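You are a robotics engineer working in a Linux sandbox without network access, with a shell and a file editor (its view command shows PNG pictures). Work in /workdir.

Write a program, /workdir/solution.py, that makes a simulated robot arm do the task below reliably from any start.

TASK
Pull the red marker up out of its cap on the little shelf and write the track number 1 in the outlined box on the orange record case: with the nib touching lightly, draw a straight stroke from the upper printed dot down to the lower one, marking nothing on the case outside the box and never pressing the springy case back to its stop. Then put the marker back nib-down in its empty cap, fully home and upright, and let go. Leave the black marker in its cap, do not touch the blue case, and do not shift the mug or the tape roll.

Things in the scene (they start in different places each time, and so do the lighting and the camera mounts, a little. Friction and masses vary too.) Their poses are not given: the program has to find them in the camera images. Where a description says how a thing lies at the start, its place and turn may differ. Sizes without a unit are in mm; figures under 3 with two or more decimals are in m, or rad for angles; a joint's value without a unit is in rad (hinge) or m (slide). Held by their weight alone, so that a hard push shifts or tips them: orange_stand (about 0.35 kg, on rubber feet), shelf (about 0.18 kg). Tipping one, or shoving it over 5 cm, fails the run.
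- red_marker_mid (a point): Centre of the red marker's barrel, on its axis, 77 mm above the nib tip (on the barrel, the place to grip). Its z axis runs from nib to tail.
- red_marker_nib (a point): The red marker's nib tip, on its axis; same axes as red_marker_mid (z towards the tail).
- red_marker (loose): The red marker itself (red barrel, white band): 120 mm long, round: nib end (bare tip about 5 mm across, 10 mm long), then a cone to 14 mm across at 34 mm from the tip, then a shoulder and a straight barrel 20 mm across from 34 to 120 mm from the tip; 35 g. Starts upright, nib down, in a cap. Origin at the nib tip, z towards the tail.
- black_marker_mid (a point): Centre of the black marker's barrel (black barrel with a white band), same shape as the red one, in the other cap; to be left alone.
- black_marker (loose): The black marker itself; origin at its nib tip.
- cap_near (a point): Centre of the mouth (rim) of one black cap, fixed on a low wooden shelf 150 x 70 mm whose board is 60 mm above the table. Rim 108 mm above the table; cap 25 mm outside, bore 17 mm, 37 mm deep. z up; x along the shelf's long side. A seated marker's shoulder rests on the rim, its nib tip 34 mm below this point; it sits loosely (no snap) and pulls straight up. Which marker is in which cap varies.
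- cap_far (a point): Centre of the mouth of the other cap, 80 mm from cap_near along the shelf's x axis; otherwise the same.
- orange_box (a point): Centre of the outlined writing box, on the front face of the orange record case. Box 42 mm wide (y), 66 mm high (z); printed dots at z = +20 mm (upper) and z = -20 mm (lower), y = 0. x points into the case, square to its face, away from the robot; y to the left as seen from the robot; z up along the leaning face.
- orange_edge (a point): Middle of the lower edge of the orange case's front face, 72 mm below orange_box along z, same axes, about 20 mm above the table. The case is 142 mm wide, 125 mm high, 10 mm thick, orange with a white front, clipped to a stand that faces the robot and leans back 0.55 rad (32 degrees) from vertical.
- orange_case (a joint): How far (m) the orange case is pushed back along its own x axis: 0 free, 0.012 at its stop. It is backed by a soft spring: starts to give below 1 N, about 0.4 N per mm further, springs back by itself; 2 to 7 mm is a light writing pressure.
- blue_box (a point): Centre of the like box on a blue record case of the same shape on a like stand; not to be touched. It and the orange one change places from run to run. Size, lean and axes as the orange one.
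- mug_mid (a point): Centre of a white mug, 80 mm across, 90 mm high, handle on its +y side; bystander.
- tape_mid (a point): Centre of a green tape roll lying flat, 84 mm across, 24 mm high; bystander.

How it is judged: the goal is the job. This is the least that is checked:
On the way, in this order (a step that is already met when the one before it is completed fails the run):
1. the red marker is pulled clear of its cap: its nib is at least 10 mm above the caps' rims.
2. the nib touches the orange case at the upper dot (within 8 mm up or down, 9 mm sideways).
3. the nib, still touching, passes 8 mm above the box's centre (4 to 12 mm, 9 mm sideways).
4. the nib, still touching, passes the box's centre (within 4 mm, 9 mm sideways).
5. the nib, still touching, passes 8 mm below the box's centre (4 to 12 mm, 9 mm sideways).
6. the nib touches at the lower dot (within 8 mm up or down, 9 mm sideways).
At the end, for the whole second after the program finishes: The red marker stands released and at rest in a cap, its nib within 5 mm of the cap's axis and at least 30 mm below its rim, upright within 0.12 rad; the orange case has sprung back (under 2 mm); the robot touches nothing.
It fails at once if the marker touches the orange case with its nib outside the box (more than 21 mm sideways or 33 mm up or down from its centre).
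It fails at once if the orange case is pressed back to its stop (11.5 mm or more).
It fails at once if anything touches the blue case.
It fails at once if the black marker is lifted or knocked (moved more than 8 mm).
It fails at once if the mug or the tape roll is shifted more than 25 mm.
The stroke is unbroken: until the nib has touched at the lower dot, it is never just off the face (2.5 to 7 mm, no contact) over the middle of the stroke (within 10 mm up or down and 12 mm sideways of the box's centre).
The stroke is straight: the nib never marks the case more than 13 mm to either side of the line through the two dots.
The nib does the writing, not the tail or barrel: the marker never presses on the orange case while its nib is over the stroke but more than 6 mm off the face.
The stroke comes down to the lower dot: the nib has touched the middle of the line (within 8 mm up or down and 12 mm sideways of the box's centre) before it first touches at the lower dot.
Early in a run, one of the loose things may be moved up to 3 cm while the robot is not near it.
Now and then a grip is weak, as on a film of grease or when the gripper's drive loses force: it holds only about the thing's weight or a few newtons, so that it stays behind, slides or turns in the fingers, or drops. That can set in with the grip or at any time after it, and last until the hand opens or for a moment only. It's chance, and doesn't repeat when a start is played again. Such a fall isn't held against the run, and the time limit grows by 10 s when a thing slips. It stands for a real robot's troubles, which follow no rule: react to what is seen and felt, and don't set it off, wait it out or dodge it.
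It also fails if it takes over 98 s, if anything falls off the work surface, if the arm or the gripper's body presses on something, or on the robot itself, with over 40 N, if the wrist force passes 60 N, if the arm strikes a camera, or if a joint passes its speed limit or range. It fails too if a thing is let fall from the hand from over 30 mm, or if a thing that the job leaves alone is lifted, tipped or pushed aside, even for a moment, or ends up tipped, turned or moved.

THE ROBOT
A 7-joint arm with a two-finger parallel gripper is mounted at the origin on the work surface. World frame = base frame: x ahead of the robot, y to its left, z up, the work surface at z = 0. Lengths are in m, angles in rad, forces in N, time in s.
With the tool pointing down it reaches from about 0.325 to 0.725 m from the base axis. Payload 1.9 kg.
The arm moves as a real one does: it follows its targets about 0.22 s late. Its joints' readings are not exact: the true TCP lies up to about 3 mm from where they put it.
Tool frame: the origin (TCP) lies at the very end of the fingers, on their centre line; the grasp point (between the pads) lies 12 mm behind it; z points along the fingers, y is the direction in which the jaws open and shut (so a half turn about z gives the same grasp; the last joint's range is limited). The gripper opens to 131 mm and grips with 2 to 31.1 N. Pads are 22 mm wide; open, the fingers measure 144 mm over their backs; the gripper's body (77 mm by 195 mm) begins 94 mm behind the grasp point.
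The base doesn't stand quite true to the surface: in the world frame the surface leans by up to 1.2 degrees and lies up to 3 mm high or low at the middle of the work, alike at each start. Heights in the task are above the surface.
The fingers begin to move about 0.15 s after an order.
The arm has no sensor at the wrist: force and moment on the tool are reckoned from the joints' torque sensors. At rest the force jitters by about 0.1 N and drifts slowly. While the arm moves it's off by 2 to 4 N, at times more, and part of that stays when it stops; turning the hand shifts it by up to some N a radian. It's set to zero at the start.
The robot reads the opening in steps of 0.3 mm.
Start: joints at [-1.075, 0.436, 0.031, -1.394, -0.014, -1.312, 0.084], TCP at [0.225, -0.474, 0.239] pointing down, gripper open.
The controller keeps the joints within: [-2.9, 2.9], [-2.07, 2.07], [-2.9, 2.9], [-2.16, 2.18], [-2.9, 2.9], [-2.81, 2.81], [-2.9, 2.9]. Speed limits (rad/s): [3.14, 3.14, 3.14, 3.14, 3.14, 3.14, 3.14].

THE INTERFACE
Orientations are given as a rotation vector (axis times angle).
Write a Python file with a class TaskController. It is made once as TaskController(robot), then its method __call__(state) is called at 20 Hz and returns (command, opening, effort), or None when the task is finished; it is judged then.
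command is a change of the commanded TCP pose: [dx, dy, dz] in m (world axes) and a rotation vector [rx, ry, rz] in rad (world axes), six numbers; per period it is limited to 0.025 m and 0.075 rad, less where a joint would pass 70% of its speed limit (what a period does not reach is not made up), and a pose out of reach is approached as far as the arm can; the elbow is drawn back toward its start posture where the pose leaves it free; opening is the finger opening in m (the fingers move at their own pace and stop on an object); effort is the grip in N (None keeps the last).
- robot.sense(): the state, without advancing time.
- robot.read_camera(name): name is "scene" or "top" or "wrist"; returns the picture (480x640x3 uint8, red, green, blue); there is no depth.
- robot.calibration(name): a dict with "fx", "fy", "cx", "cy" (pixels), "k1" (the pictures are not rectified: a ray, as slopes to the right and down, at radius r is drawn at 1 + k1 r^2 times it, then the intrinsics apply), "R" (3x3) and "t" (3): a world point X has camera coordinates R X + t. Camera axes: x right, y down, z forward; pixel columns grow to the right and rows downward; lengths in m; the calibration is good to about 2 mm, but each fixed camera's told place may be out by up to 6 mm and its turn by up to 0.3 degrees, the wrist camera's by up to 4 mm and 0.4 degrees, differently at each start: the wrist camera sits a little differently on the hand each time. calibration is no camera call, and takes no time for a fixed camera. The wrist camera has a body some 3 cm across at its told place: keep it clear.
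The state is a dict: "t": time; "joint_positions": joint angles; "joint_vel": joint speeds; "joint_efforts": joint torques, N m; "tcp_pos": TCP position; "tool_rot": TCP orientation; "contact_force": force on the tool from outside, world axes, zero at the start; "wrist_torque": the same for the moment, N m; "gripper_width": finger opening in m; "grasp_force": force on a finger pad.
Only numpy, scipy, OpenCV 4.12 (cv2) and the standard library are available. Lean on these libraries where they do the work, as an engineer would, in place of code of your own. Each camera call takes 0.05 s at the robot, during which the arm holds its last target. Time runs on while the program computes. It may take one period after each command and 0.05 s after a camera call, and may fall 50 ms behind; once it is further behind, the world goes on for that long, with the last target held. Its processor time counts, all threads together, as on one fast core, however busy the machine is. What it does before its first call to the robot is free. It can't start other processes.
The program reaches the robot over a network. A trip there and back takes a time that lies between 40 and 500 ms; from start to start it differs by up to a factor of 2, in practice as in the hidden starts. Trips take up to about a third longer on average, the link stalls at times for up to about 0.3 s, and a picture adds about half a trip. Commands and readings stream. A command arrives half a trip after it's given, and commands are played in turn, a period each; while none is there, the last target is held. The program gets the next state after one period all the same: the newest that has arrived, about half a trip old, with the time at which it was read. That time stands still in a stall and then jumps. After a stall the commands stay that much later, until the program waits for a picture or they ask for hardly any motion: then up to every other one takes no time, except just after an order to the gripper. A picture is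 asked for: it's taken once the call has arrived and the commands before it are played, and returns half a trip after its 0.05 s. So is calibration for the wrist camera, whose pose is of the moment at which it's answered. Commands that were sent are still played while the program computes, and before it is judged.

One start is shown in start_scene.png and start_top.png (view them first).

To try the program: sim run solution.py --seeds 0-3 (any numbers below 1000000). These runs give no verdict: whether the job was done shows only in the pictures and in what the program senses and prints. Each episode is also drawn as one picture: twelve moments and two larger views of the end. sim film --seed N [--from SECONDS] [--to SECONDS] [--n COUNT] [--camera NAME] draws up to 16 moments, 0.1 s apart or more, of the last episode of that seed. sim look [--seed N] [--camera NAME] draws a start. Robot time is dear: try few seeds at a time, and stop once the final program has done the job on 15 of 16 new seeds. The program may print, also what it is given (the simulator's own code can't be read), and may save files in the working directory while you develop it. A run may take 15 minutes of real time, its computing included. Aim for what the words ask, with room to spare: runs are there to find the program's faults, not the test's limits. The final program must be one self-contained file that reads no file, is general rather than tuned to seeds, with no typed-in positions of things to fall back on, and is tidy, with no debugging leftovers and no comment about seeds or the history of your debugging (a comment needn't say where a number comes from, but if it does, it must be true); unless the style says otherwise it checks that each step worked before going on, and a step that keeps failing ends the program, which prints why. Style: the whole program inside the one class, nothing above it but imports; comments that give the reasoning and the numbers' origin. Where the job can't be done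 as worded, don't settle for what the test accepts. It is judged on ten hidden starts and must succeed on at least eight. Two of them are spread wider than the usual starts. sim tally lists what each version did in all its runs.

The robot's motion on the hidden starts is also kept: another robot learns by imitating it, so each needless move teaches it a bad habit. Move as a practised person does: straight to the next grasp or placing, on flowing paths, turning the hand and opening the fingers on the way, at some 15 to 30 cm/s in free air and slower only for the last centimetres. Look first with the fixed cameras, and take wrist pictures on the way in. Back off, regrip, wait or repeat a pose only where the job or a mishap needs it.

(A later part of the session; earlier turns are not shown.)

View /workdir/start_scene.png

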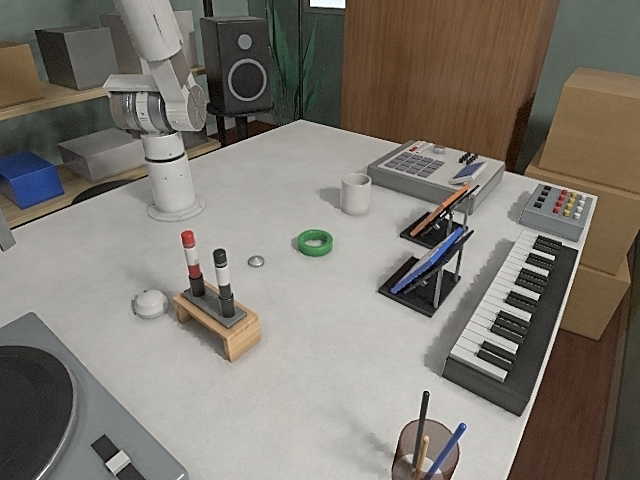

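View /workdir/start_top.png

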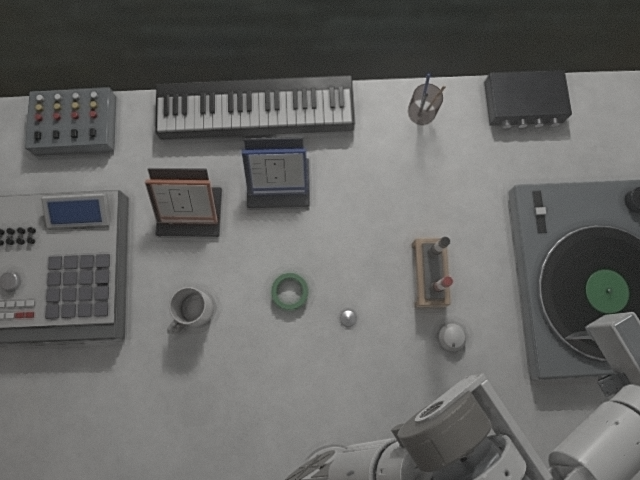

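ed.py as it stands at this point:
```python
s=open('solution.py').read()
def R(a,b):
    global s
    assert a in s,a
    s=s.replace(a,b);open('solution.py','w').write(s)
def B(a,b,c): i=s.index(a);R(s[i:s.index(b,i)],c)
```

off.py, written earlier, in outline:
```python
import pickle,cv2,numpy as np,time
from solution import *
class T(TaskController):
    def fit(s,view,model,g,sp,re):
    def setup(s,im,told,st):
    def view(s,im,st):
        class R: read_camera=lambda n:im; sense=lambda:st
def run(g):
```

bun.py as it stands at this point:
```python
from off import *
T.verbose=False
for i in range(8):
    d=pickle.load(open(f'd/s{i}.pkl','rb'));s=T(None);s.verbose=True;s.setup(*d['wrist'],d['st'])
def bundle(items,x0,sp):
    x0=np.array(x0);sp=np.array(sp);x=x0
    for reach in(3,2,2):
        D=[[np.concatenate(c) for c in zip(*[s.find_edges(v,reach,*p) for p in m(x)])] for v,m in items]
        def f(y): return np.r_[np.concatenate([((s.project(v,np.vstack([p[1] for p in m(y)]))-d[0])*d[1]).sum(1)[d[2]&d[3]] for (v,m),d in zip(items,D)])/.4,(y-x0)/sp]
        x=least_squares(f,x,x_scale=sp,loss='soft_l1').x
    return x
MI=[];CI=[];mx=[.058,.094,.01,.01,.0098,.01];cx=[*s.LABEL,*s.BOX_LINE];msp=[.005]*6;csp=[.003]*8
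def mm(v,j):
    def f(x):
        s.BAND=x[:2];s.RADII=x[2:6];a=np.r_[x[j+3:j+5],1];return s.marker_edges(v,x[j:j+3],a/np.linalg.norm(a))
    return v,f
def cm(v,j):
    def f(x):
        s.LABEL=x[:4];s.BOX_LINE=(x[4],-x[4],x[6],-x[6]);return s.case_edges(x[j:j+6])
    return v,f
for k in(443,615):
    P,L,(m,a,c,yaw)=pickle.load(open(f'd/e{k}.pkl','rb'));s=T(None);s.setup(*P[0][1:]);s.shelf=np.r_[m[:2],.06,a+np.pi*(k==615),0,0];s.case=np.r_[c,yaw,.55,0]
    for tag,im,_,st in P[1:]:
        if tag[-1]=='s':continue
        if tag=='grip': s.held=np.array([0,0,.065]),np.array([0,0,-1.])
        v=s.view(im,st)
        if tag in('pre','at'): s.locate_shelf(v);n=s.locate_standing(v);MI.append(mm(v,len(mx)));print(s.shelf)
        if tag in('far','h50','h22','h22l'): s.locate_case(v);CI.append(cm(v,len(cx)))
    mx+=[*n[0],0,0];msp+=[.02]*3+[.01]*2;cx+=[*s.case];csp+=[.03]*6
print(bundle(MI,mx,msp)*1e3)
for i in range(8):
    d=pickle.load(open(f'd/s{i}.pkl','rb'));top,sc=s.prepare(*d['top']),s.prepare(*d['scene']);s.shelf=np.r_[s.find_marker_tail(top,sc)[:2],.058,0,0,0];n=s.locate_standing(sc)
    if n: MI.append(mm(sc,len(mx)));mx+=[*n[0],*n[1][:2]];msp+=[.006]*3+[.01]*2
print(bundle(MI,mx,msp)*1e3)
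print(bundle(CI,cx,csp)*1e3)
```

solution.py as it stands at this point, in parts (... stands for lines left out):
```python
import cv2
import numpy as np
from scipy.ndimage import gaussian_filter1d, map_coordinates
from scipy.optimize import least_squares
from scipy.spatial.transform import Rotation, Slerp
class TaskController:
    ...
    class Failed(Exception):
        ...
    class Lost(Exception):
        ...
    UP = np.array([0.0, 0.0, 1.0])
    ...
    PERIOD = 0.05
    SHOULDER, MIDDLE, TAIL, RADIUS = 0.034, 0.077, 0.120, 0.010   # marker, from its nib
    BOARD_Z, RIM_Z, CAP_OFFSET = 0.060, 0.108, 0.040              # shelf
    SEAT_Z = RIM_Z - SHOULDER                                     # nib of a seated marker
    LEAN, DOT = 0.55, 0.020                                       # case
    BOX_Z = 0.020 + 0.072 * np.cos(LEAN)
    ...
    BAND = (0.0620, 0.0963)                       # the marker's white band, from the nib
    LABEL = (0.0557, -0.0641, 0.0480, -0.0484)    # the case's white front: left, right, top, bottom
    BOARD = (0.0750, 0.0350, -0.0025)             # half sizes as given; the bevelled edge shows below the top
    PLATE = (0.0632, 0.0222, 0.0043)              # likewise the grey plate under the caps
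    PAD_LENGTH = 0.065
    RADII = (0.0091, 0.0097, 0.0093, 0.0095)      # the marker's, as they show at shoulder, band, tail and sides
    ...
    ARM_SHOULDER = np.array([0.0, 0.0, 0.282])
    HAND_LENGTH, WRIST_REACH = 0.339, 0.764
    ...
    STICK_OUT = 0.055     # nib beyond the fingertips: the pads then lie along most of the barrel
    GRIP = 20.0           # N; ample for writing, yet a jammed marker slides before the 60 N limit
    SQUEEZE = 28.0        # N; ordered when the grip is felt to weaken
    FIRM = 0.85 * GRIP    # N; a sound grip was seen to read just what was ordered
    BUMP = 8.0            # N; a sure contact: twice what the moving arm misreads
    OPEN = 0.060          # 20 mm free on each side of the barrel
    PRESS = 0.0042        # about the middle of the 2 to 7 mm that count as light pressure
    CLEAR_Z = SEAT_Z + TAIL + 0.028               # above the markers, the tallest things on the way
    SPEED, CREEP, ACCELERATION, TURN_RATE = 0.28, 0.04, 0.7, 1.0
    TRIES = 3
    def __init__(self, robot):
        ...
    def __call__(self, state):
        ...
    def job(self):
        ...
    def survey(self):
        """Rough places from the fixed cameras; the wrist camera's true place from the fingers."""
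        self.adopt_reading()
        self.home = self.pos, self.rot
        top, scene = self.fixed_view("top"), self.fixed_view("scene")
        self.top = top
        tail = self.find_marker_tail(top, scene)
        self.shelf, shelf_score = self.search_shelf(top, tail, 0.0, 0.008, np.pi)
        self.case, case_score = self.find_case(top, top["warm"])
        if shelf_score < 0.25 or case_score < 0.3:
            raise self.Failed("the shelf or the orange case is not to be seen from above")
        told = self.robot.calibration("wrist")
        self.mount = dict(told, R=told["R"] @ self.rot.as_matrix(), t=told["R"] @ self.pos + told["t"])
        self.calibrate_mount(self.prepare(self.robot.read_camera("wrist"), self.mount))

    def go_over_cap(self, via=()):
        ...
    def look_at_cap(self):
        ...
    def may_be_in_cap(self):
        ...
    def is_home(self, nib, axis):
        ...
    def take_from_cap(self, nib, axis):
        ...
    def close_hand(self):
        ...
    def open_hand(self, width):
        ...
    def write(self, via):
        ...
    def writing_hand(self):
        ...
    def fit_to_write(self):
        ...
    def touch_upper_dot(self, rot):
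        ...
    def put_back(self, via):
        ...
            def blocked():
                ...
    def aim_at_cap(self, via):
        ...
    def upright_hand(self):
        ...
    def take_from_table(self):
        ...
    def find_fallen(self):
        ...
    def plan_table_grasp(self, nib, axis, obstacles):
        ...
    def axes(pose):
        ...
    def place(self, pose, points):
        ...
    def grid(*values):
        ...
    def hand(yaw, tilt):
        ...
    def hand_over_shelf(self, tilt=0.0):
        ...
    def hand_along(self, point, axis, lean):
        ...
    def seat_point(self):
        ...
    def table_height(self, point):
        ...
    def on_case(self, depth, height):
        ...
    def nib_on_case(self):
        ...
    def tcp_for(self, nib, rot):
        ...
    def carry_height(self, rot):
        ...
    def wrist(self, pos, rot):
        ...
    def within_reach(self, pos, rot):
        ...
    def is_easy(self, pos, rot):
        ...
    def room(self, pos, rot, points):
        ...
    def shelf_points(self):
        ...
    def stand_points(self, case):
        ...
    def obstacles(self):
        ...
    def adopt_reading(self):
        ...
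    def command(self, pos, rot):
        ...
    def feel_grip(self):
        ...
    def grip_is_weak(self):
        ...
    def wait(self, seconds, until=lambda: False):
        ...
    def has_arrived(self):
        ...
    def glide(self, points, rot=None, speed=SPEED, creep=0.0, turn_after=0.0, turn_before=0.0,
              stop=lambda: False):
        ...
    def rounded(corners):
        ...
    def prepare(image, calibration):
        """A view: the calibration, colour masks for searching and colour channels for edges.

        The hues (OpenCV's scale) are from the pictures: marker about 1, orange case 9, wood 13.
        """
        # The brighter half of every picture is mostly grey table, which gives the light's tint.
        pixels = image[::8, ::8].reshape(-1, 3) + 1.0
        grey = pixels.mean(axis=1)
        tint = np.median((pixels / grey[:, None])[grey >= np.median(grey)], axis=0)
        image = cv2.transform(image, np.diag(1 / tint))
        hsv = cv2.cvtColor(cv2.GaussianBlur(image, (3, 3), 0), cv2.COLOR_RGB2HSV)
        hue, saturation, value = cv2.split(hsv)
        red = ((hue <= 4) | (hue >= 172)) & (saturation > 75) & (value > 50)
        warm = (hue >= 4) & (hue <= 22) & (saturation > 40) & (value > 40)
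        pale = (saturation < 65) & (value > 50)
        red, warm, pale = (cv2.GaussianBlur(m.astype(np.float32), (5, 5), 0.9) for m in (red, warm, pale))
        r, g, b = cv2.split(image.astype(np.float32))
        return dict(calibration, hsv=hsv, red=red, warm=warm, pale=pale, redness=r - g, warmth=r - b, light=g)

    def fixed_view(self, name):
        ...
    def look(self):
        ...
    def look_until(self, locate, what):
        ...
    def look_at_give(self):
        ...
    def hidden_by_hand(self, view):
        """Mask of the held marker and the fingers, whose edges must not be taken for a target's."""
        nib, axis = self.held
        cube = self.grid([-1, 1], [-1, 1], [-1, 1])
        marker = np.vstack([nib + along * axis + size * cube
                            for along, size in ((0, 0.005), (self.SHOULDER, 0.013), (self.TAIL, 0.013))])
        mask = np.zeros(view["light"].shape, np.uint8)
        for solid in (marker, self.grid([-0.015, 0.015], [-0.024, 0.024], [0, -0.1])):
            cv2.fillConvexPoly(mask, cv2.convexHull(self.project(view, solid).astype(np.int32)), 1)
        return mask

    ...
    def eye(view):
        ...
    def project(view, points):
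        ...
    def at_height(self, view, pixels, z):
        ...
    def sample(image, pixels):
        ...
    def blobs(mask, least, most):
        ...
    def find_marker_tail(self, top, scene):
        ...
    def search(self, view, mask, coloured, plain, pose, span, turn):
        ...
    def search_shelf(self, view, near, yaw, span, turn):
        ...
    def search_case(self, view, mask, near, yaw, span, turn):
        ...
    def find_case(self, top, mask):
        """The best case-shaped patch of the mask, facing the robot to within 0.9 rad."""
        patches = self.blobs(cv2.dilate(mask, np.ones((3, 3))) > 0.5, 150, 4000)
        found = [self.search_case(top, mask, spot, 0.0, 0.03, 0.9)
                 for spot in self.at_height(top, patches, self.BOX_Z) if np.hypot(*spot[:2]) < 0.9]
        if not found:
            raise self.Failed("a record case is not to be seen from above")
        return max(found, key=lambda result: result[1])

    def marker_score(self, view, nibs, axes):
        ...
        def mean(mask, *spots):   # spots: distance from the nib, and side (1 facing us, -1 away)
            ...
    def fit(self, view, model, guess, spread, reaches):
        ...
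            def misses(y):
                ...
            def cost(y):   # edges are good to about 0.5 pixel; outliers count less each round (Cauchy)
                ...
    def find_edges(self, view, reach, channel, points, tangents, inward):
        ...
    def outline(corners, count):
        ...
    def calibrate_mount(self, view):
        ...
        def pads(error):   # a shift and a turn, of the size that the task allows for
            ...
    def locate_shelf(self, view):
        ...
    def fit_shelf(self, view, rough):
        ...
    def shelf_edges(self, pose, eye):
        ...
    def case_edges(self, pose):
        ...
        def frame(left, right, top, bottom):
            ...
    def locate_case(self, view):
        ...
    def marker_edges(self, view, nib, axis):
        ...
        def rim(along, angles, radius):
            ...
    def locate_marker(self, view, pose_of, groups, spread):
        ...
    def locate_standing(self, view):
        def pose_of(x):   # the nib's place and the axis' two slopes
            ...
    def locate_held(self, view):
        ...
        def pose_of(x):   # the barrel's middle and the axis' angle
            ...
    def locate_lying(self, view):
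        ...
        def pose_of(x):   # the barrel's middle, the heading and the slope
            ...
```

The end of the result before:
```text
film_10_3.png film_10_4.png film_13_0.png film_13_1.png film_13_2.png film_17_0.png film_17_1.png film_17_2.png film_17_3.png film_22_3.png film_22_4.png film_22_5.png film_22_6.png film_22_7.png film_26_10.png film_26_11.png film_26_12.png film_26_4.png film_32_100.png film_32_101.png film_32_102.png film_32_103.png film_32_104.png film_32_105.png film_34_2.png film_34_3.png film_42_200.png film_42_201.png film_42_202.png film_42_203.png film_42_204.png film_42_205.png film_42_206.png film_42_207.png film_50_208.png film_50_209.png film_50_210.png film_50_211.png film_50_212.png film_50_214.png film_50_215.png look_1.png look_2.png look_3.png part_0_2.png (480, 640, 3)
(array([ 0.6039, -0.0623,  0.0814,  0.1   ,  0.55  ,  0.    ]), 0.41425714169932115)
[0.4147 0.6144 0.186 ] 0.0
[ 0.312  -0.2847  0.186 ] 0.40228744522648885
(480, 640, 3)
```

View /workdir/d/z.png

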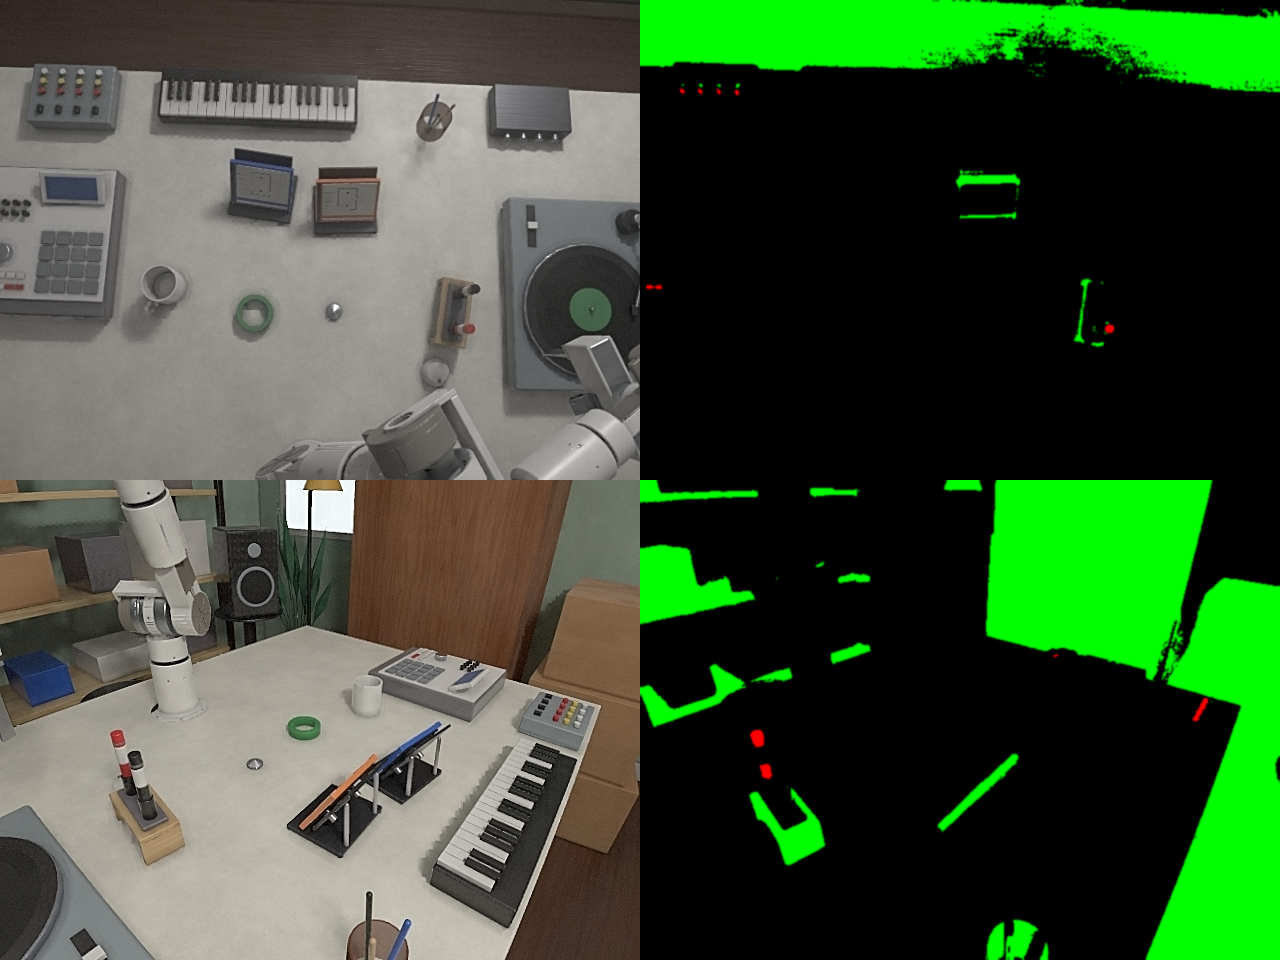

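```bash
cd /workdir; cp solution.py v9.py; for i in $(seq 300 335); do f=$(sim look --seed $i --camera top | awk '{print $2}'); mv $f L/${i}_top.png; done; cp start_top.png L/st_top.png
python3 - <<'E'
from ed import *
B("        red = ((hue <= 4)","        pale =",'''        # Graded, not cut off, in saturation: under some lights the colours are much washed out.
        saturation = saturation.astype(np.float32)
        red = (((hue <= 4) | (hue >= 172)) & (value > 50)) * np.clip((saturation - 45) / 30, 0, 1)
        warm = ((hue >= 3) & (hue <= 24) & (value > 40)) * np.clip((saturation - 12) / 30, 0, 1)
''')
E
cat > v2.py <<'E'
from off import *
import v9,glob
d=pickle.load(open('d/s0.pkl','rb'));o=[]
for name,C,k in(('old',v9.TaskController,1),('new',TaskController,1),('new .75',TaskController,.75)):
  s=C(None);r=[]
  for f in sorted(glob.glob('L/*_top.png')):
    im=cv2.imread(f);g=im.mean(2,keepdims=True);v=s.prepare(np.uint8(g+k*(im-g))[...,::-1].copy(),d['top'][1]);t=time.time()
    try:
        c,cs=s.find_case(v,v['warm']);p,ps=max((s.search_shelf(v,p,0,.008,np.pi) for p in s.at_height(v,s.blobs(v['red']>.5,25,400),.186) if np.hypot(*p[:2])<.8),key=lambda a:a[1])
    except Exception as e: print(name,f,e);continue
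    r.append((cs,ps,time.time()-t))
    if name=='new':
        for q in(s.case_edges(c)[1][1],next(s.shelf_edges(p,[0,0,1]))[1]):
            for u in s.project(v,q)[::3]:cv2.circle(im,tuple(int(round(a)) for a in u),1,(0,255,0),-1)
        o.append(im[110:370,130:530])
  r=np.sort(r,0);print(name,r[:5,0],r[:5,1],r[-1,2])
sheet(o,5)
G=[(1,1,1),(.6,.6,.6),(1.08,1,.9)];T.verbose=False
for k in G:
    g=lambda im:np.clip(im*np.array(k),0,255).astype(np.uint8);bad=n=0
    print([s.find_marker_tail(*(s.prepare(g(e[c][0]),e[c][1]) for c in('top','scene')))[:2].round(3).tolist() for e in(pickle.load(open(f'd/s{i}.pkl','rb')) for i in range(8))])
    for f in(12784,21185,40255,13067,31631,10811):
        for s,im,st in __import__('rp').replay(f):
            v=s.view(g(im),st);n+=1
            if s.held is None: s.seat=None;bad+=not(s.locate_shelf(v) and s.locate_standing(v))
            elif np.linalg.norm(st['tcp_pos'][:2]-s.shelf[:2])>.1: bad+=not s.locate_case(v)
    print(bad,n)
E
python3 v2.py
```

View /workdir/d/z.png

```text
old [0.4143 0.5099 0.516  0.5377 0.6991] [0.4023 0.4488 0.4592 0.4675 0.4943] 0.1268608570098877
new [0.434  0.5061 0.5215 0.5269 0.5309] [0.6517 0.662  0.6677 0.6741 0.678 ] 0.07397937774658203
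new .75 [0.4072 0.4276 0.5377 0.5515 0.5539] [0.4903 0.4959 0.5077 0.513  0.5214] 0.06604957580566406
[[0.473, -0.142], [0.58, -0.337], [0.514, -0.247], [0.445, -0.315], [0.617, -0.221], [0.429, -0.165], [0.602, -0.365], [0.355, -0.322]]
2 50
[[0.472, -0.142], [0.581, -0.337], [0.516, -0.248], [0.445, -0.315], [0.618, -0.222], [0.431, -0.165], [0.603, -0.365], [0.355, -0.322]]
1 50
[[0.472, -0.142], [0.58, -0.337], [0.514, -0.247], [0.445, -0.315], [0.618, -0.221], [0.429, -0.165], [0.601, -0.365], [0.354, -0.322]]
1 50
```

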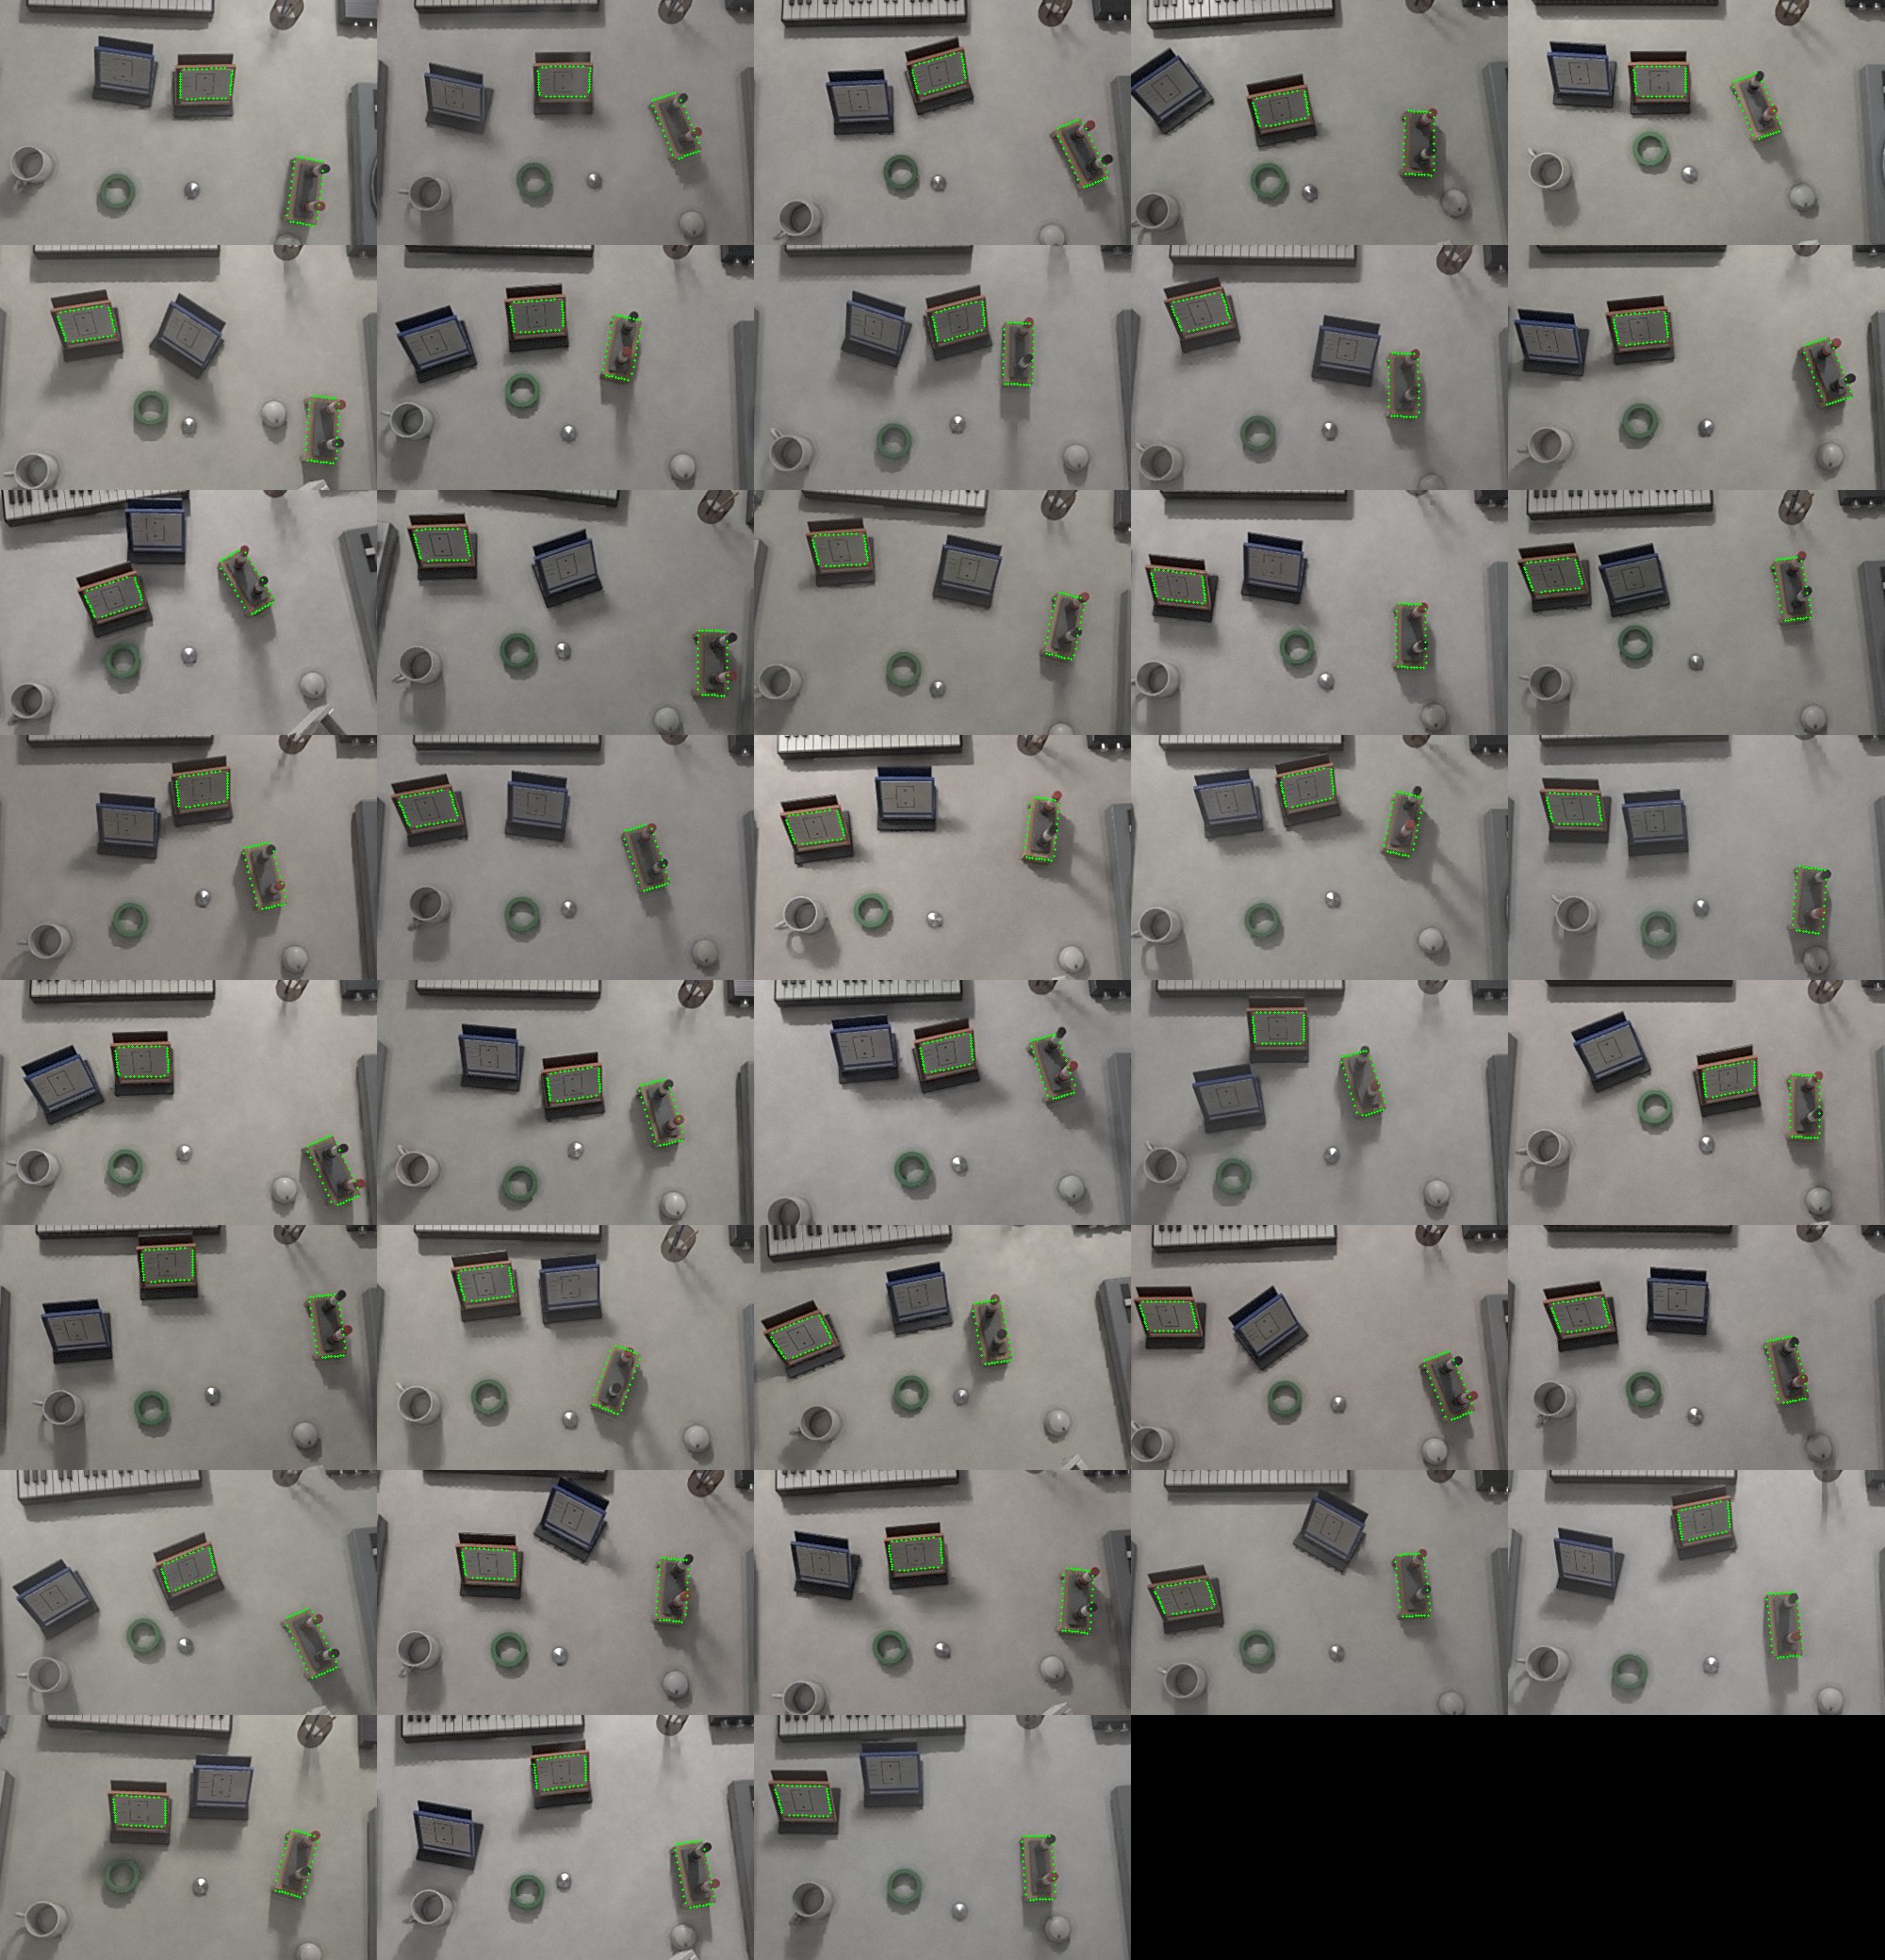

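```bash
cd /workdir; python3 - <<'E'
from ed import *
R("(saturation - 12) / 30","(saturation - 12) / 50")
R('''self.find_case(top, top["warm"])
        if shelf_score < 0.25 or case_score < 0.3:''','''self.find_case(top, orange)
        if min(shelf_score, case_score) < 0.15:''')
R('''        self.case, case_score =''','''        # Wood and orange are alike in hue, so the shelf is blanked out before the case is sought.
        orange = cv2.fillConvexPoly(top["warm"].copy(), self.hull(top, self.shelf_points()), 0)
        self.case, case_score =''')
R("cv2.convexHull(self.project(view, solid).astype(np.int32)), 1)\n        return mask\n",'''self.hull(view, solid), 1)
        return mask

    def hull(self, view, points):
        return cv2.convexHull(self.project(view, points).astype(np.int32))
''')
E
sed -i "s/s.seat=None;bad+=not(s.locate_shelf(v) and s.locate_standing(v))/s.seat=None;a=s.locate_shelf(v);b=s.locate_standing(v);bad+=not(a and b);(a and b) or print(f,st['t'],a,s.shelf,s.search_shelf(v,s.shelf,s.shelf[3],.04,.3))/; s/bad+=not s.locate_case(v)/a=s.locate_case(v);bad+=not a;a or print(f,st['t'],'case',s.nib_on_case(),s.case,s.search_case(v,v['warm'],s.case,s.case[3],.045,.3))/" v2.py; python3 v2.py
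```

```text
old [0.4143 0.5099 0.516  0.5377 0.6991] [0.4023 0.4488 0.4592 0.4675 0.4943] 0.10611295700073242
new [0.3621 0.3937 0.4692 0.5268 0.5279] [0.4259 0.432  0.4336 0.4381 0.4596] 0.07945466041564941
new .75 [0.1172 0.1241 0.1635 0.168  0.2386] [0.2963 0.2975 0.3049 0.3093 0.3153] 0.12569785118103027
[[0.473, -0.142], [0.58, -0.337], [0.514, -0.247], [0.445, -0.315], [0.617, -0.221], [0.429, -0.165], [0.602, -0.365], [0.355, -0.322]]
0 50
[[0.472, -0.142], [0.581, -0.337], [0.516, -0.248], [0.445, -0.315], [0.618, -0.222], [0.431, -0.165], [0.603, -0.365], [0.355, -0.322]]
0 50
[[0.472, -0.142], [0.58, -0.337], [0.514, -0.247], [0.445, -0.315], [0.618, -0.221], [0.429, -0.165], [0.601, -0.365], [0.354, -0.322]]
0 50
```

```bash
cd /workdir; python3 - <<'E'
from ed import *
R("np.ones((3, 3))) > 0.5, 150, 4000)","np.ones((3, 3))) > 0.3, 150, 5000)");R("spot, 0.0, 0.03, 0.9)","spot, 0.0, 0.05, 0.9)")
E
sed -i "s/c,cs=s.find_case(v,v\['warm'\]);p,ps=\(.*\)$/p,ps=\1;c,cs=s.find_case(v,v['warm'] if name=='old' else (setattr(s,'shelf',p) or cv2.fillConvexPoly(v['warm'].copy(),s.hull(v,s.shelf_points()),0)))/" v2.py; python3 v2.py; python3 - <<'E'
from off import *
T.verbose=False
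for f in(8428,30296,52535,35558):
  P,L=pickle.load(open(f'keep/r{f}.pkl','rb'));cal={p[1]:p[2] for p in P if p[0]=='cal'};fall=False
  for p in P[6:]:
    if p[0]=='cal' or p[0]=='wrist' and not fall:continue
    s=T(None);s.__dict__.update(p[3]);fall=p[0]!='wrist';print(f,p[0],s.locate_lying(s.prepare(p[1],cal[p[0]]) if fall else s.view(p[1],p[2])))
E
sim run solution.py --seeds 213,306
```

```text
old [0.4143 0.5099 0.516  0.5377 0.6991] [0.4023 0.4488 0.4592 0.4675 0.4943] 0.1377553939819336
new [0.4732 0.5292 0.5299 0.535  0.5371] [0.4259 0.432  0.4336 0.4381 0.4596] 0.1477351188659668
new .75 [0.4101 0.416  0.4498 0.4652 0.4736] [0.2963 0.2975 0.3049 0.3093 0.3153] 0.1204233169555664
[[0.473, -0.142], [0.58, -0.337], [0.514, -0.247], [0.445, -0.315], [0.617, -0.221], [0.429, -0.165], [0.602, -0.365], [0.355, -0.322]]
0 50
[[0.472, -0.142], [0.581, -0.337], [0.516, -0.248], [0.445, -0.315], [0.618, -0.222], [0.431, -0.165], [0.603, -0.365], [0.355, -0.322]]
0 50
[[0.472, -0.142], [0.58, -0.337], [0.514, -0.247], [0.445, -0.315], [0.618, -0.221], [0.429, -0.165], [0.601, -0.365], [0.354, -0.322]]
0 50
8428 top (array([0.3146, 0.0317, 0.0102]), array([ 0.0361,  0.9993, -0.0014]))
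8428 wrist (array([0.3081, 0.0265, 0.0069]), array([ 0.0298,  0.9996, -0.0027]))
30296 top (array([ 0.5478, -0.441 ,  0.0095]), array([ 0.9854,  0.1703, -0.0034]))
30296 wrist (array([ 0.7066, -0.4145,  0.0076]), array([-0.9844, -0.1757,  0.0057]))
52535 scene None
52535 top None
52535 scene (array([0.4781, 0.0309, 0.0087]), array([-0.0661,  0.9978,  0.0082]))
52535 wrist (array([0.4804, 0.0296, 0.0028]), array([-0.0813,  0.9967, -0.0051]))
35558 scene (array([ 0.4331, -0.1056,  0.0081]), array([-0.9018,  0.4308,  0.0343]))
35558 top None
35558 scene (array([ 0.4332, -0.1053,  0.0082]), array([-0.9043,  0.4256,  0.0323]))
35558 wrist (array([ 0.4335, -0.1099,  0.0092]), array([-0.9017,  0.4324,  0.0046]))
35558 top None
35558 scene (array([ 0.1411, -0.3255,  0.0109]), array([ 0.9279,  0.3727, -0.0103]))
35558 wrist (array([ 0.1501, -0.3338,  0.0106]), array([ 0.9205,  0.3906, -0.0064]))
seed 213: ran (23.72 s, 0.05 s of it while the program computed)
  peaks (forces smoothed over 0.04 s; joint_speed as a share of its limit): {'wrist_N': 2.17, 'joint_speed': 0.32}
  printed:
    The stroke ended 0.8 mm from the lower dot, the case giving 4.3 mm.
    Done: the 1 is written and the marker is back in its cap.
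seed 306: ran (23.72 s, 0.05 s of it while the program computed)
  peaks (forces smoothed over 0.04 s; joint_speed as a share of its limit): {'wrist_N': 2.51, 'joint_speed': 0.43}
  printed:
    The stroke ended 0.5 mm from the lower dot, the case giving 4.9 mm.
    Done: the 1 is written and the marker is back in its cap.
seed 213 drawn, picture: /workdir/pics/film_52_213.png
seed 306 drawn, picture: /workdir/pics/film_52_306.png
2 run
```

```bash
cd /workdir; (sim run solution.py --seeds 400-407; sim run solution.py --seeds 408-415) | grep -v "drawn\|printed" | sed 's/peaks.*limit)://'; sim tally | tail -2; python3 - <<'E'
import cv2,glob,numpy as np
o=[cv2.resize(cv2.imread(f)[675:],(660,248),interpolation=cv2.INTER_AREA) for f in sorted(glob.glob('pics/film_*_4??.png'))];o+=[o[0]*0]*(-len(o)%3)
cv2.imwrite('d/end.png',np.vstack([np.hstack(o[i:i+3]) for i in range(0,len(o),3)]))
E
grep -n -i "seed\|open(\|pickle" solution.py; awk 'length>120' solution.py
```

View /workdir/d/end.png

```text
seed 400: ran (24.89 s)
   {'wrist_N': 2.14, 'joint_speed': 0.45}
    The stroke ended 0.5 mm from the lower dot, the case giving 4.7 mm.
    Done: the 1 is written and the marker is back in its cap.
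seed 401: ran (24.88 s, 0.07 s of it while the program computed)
   {'wrist_N': 2.15, 'joint_speed': 0.3}
    The stroke ended 1.1 mm from the lower dot, the case giving 5.2 mm.
    Done: the 1 is written and the marker is back in its cap.
seed 402: ran (25.0 s, 0.22 s of it while the program computed)
   {'wrist_N': 2.09, 'joint_speed': 0.38}
    The stroke ended 1.0 mm from the lower dot, the case giving 4.5 mm.
    Done: the 1 is written and the marker is back in its cap.
seed 403: ran (26.95 s, 0.1 s of it while the program computed)
   {'wrist_N': 9.09, 'joint_speed': 0.36}
    The stroke ended 0.8 mm from the lower dot, the case giving 5.1 mm.
    Done: the 1 is written and the marker is back in its cap.
seed 404: ran (27.57 s, 0.22 s of it while the program computed)
   {'wrist_N': 2.45, 'joint_speed': 0.32}
    The stroke ended 0.8 mm from the lower dot, the case giving 5.0 mm.
    Done: the 1 is written and the marker is back in its cap.
seed 405: ran (37.11 s, 0.07 s of it while the program computed)
   {'wrist_N': 2.35, 'joint_speed': 0.46}
    The grip has weakened: the marker goes back for a new one.
    The stroke ended 0.4 mm from the lower dot, the case giving 5.2 mm.
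    Done: the 1 is written and the marker is back in its cap.
seed 406: ran (23.93 s, 0.42 s of it while the program computed)
   {'wrist_N': 2.18, 'joint_speed': 0.28}
    The stroke ended 1.0 mm from the lower dot, the case giving 4.8 mm.
    Done: the 1 is written and the marker is back in its cap.
seed 407: ran (25.37 s, 0.4 s of it while the program computed)
   {'wrist_N': 2.36, 'joint_speed': 0.33}
    The stroke ended 0.6 mm from the lower dot, the case giving 4.4 mm.
    Done: the 1 is written and the marker is back in its cap.
8 run
seed 408: ran (24.85 s, 0.35 s of it while the program computed)
   {'wrist_N': 2.01, 'joint_speed': 0.28}
    The stroke ended 1.2 mm from the lower dot, the case giving 5.0 mm.
    Done: the 1 is written and the marker is back in its cap.
seed 409: ran (29.27 s, 0.16 s of it while the program computed)
   {'wrist_N': 7.15, 'joint_speed': 0.28}
    The stroke ended 0.9 mm from the lower dot, the case giving 4.9 mm.
    Done: the 1 is written and the marker is back in its cap.
seed 410: ran (24.82 s, 0.28 s of it while the program computed)
   {'wrist_N': 6.49, 'joint_speed': 0.29}
    The stroke ended 0.7 mm from the lower dot, the case giving 5.1 mm.
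    Done: the 1 is written and the marker is back in its cap.
seed 411: ran (24.86 s, 0.39 s of it while the program computed)
   {'wrist_N': 5.69, 'joint_speed': 0.33}
    The stroke ended 0.9 mm from the lower dot, the case giving 5.4 mm.
    Done: the 1 is written and the marker is back in its cap.
seed 412: ran (26.63 s, 0.33 s of it while the program computed)
   {'wrist_N': 2.51, 'joint_speed': 0.26}
    The stroke ended 0.9 mm from the lower dot, the case giving 5.1 mm.
    Done: the 1 is written and the marker is back in its cap.
seed 413: ran (26.5 s, 0.29 s of it while the program computed)
   {'wrist_N': 2.37, 'joint_speed': 0.28}
    The stroke ended 0.7 mm from the lower dot, the case giving 5.0 mm.
    Done: the 1 is written and the marker is back in its cap.
seed 414: ran (27.87 s)
   {'wrist_N': 2.31, 'joint_speed': 0.29}
    The stroke ended 0.3 mm from the lower dot, the case giving 5.9 mm.
    Done: the 1 is written and the marker is back in its cap.
seed 415: ran (25.62 s, 0.07 s of it while the program computed)
   {'wrist_N': 2.12, 'joint_speed': 0.32}
    The stroke ended 0.7 mm from the lower dot, the case giving 4.8 mm.
    Done: the 1 is written and the marker is back in its cap.
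8 run
version 9, solution.py: 16 runs, on seeds 200-215; peak wrist force 8 N, highest fall 0 mm, largest shift of a thing to be left alone 0 mm
version 10, solution.py as it stands: 18 runs, on seeds 213,306,400-415; peak wrist force 9 N, highest fall 0 mm, largest shift of a thing to be left alone 1 mm
```

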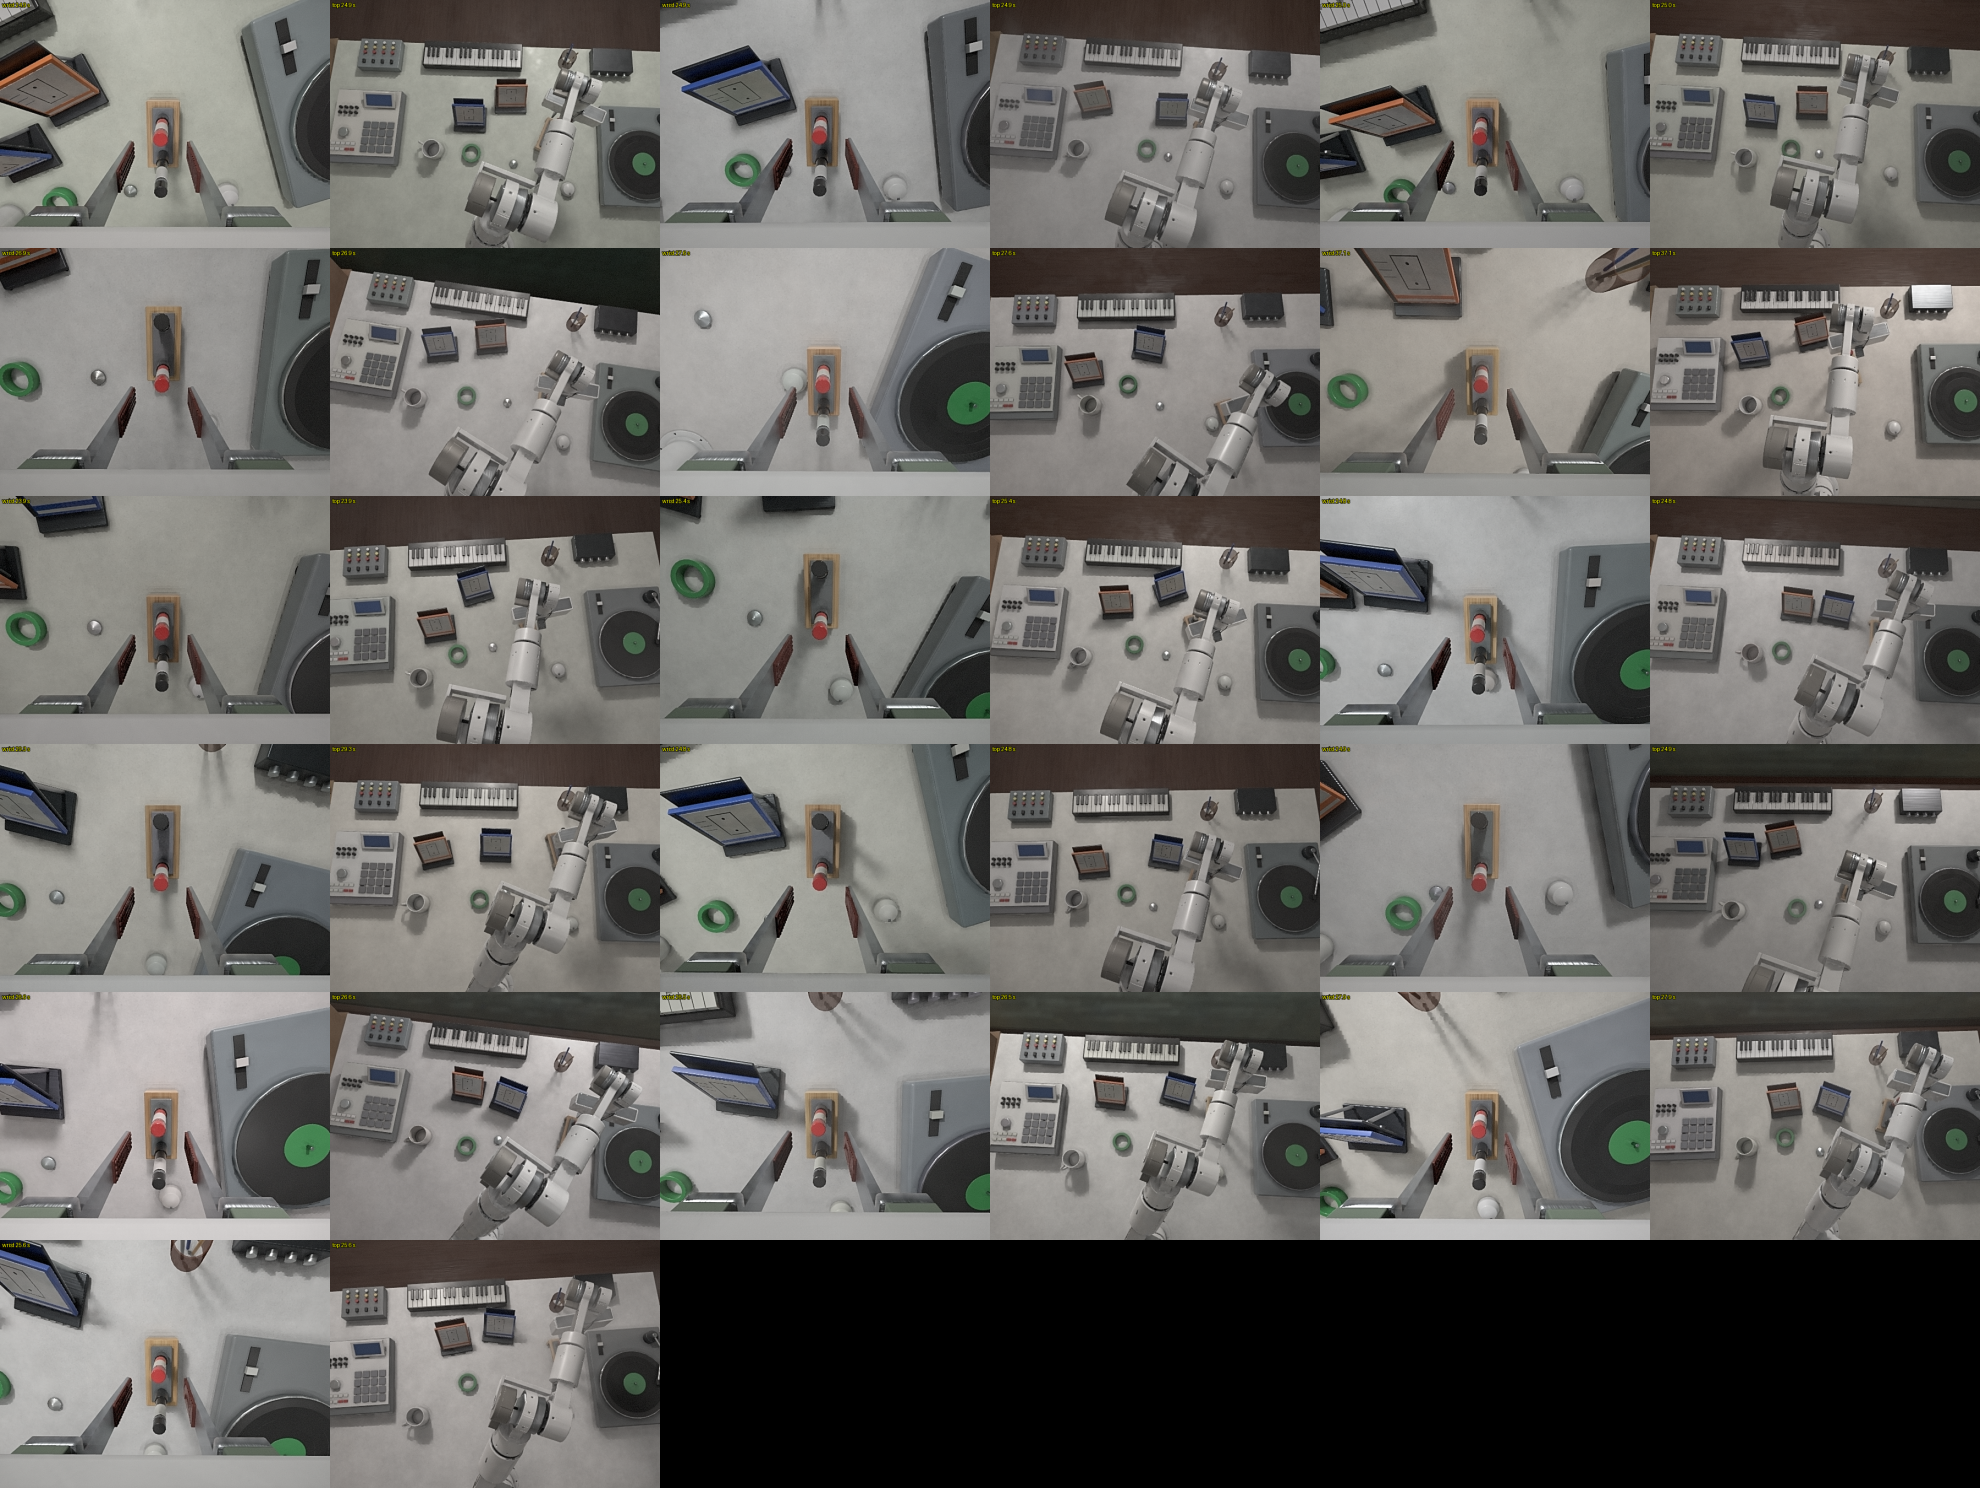

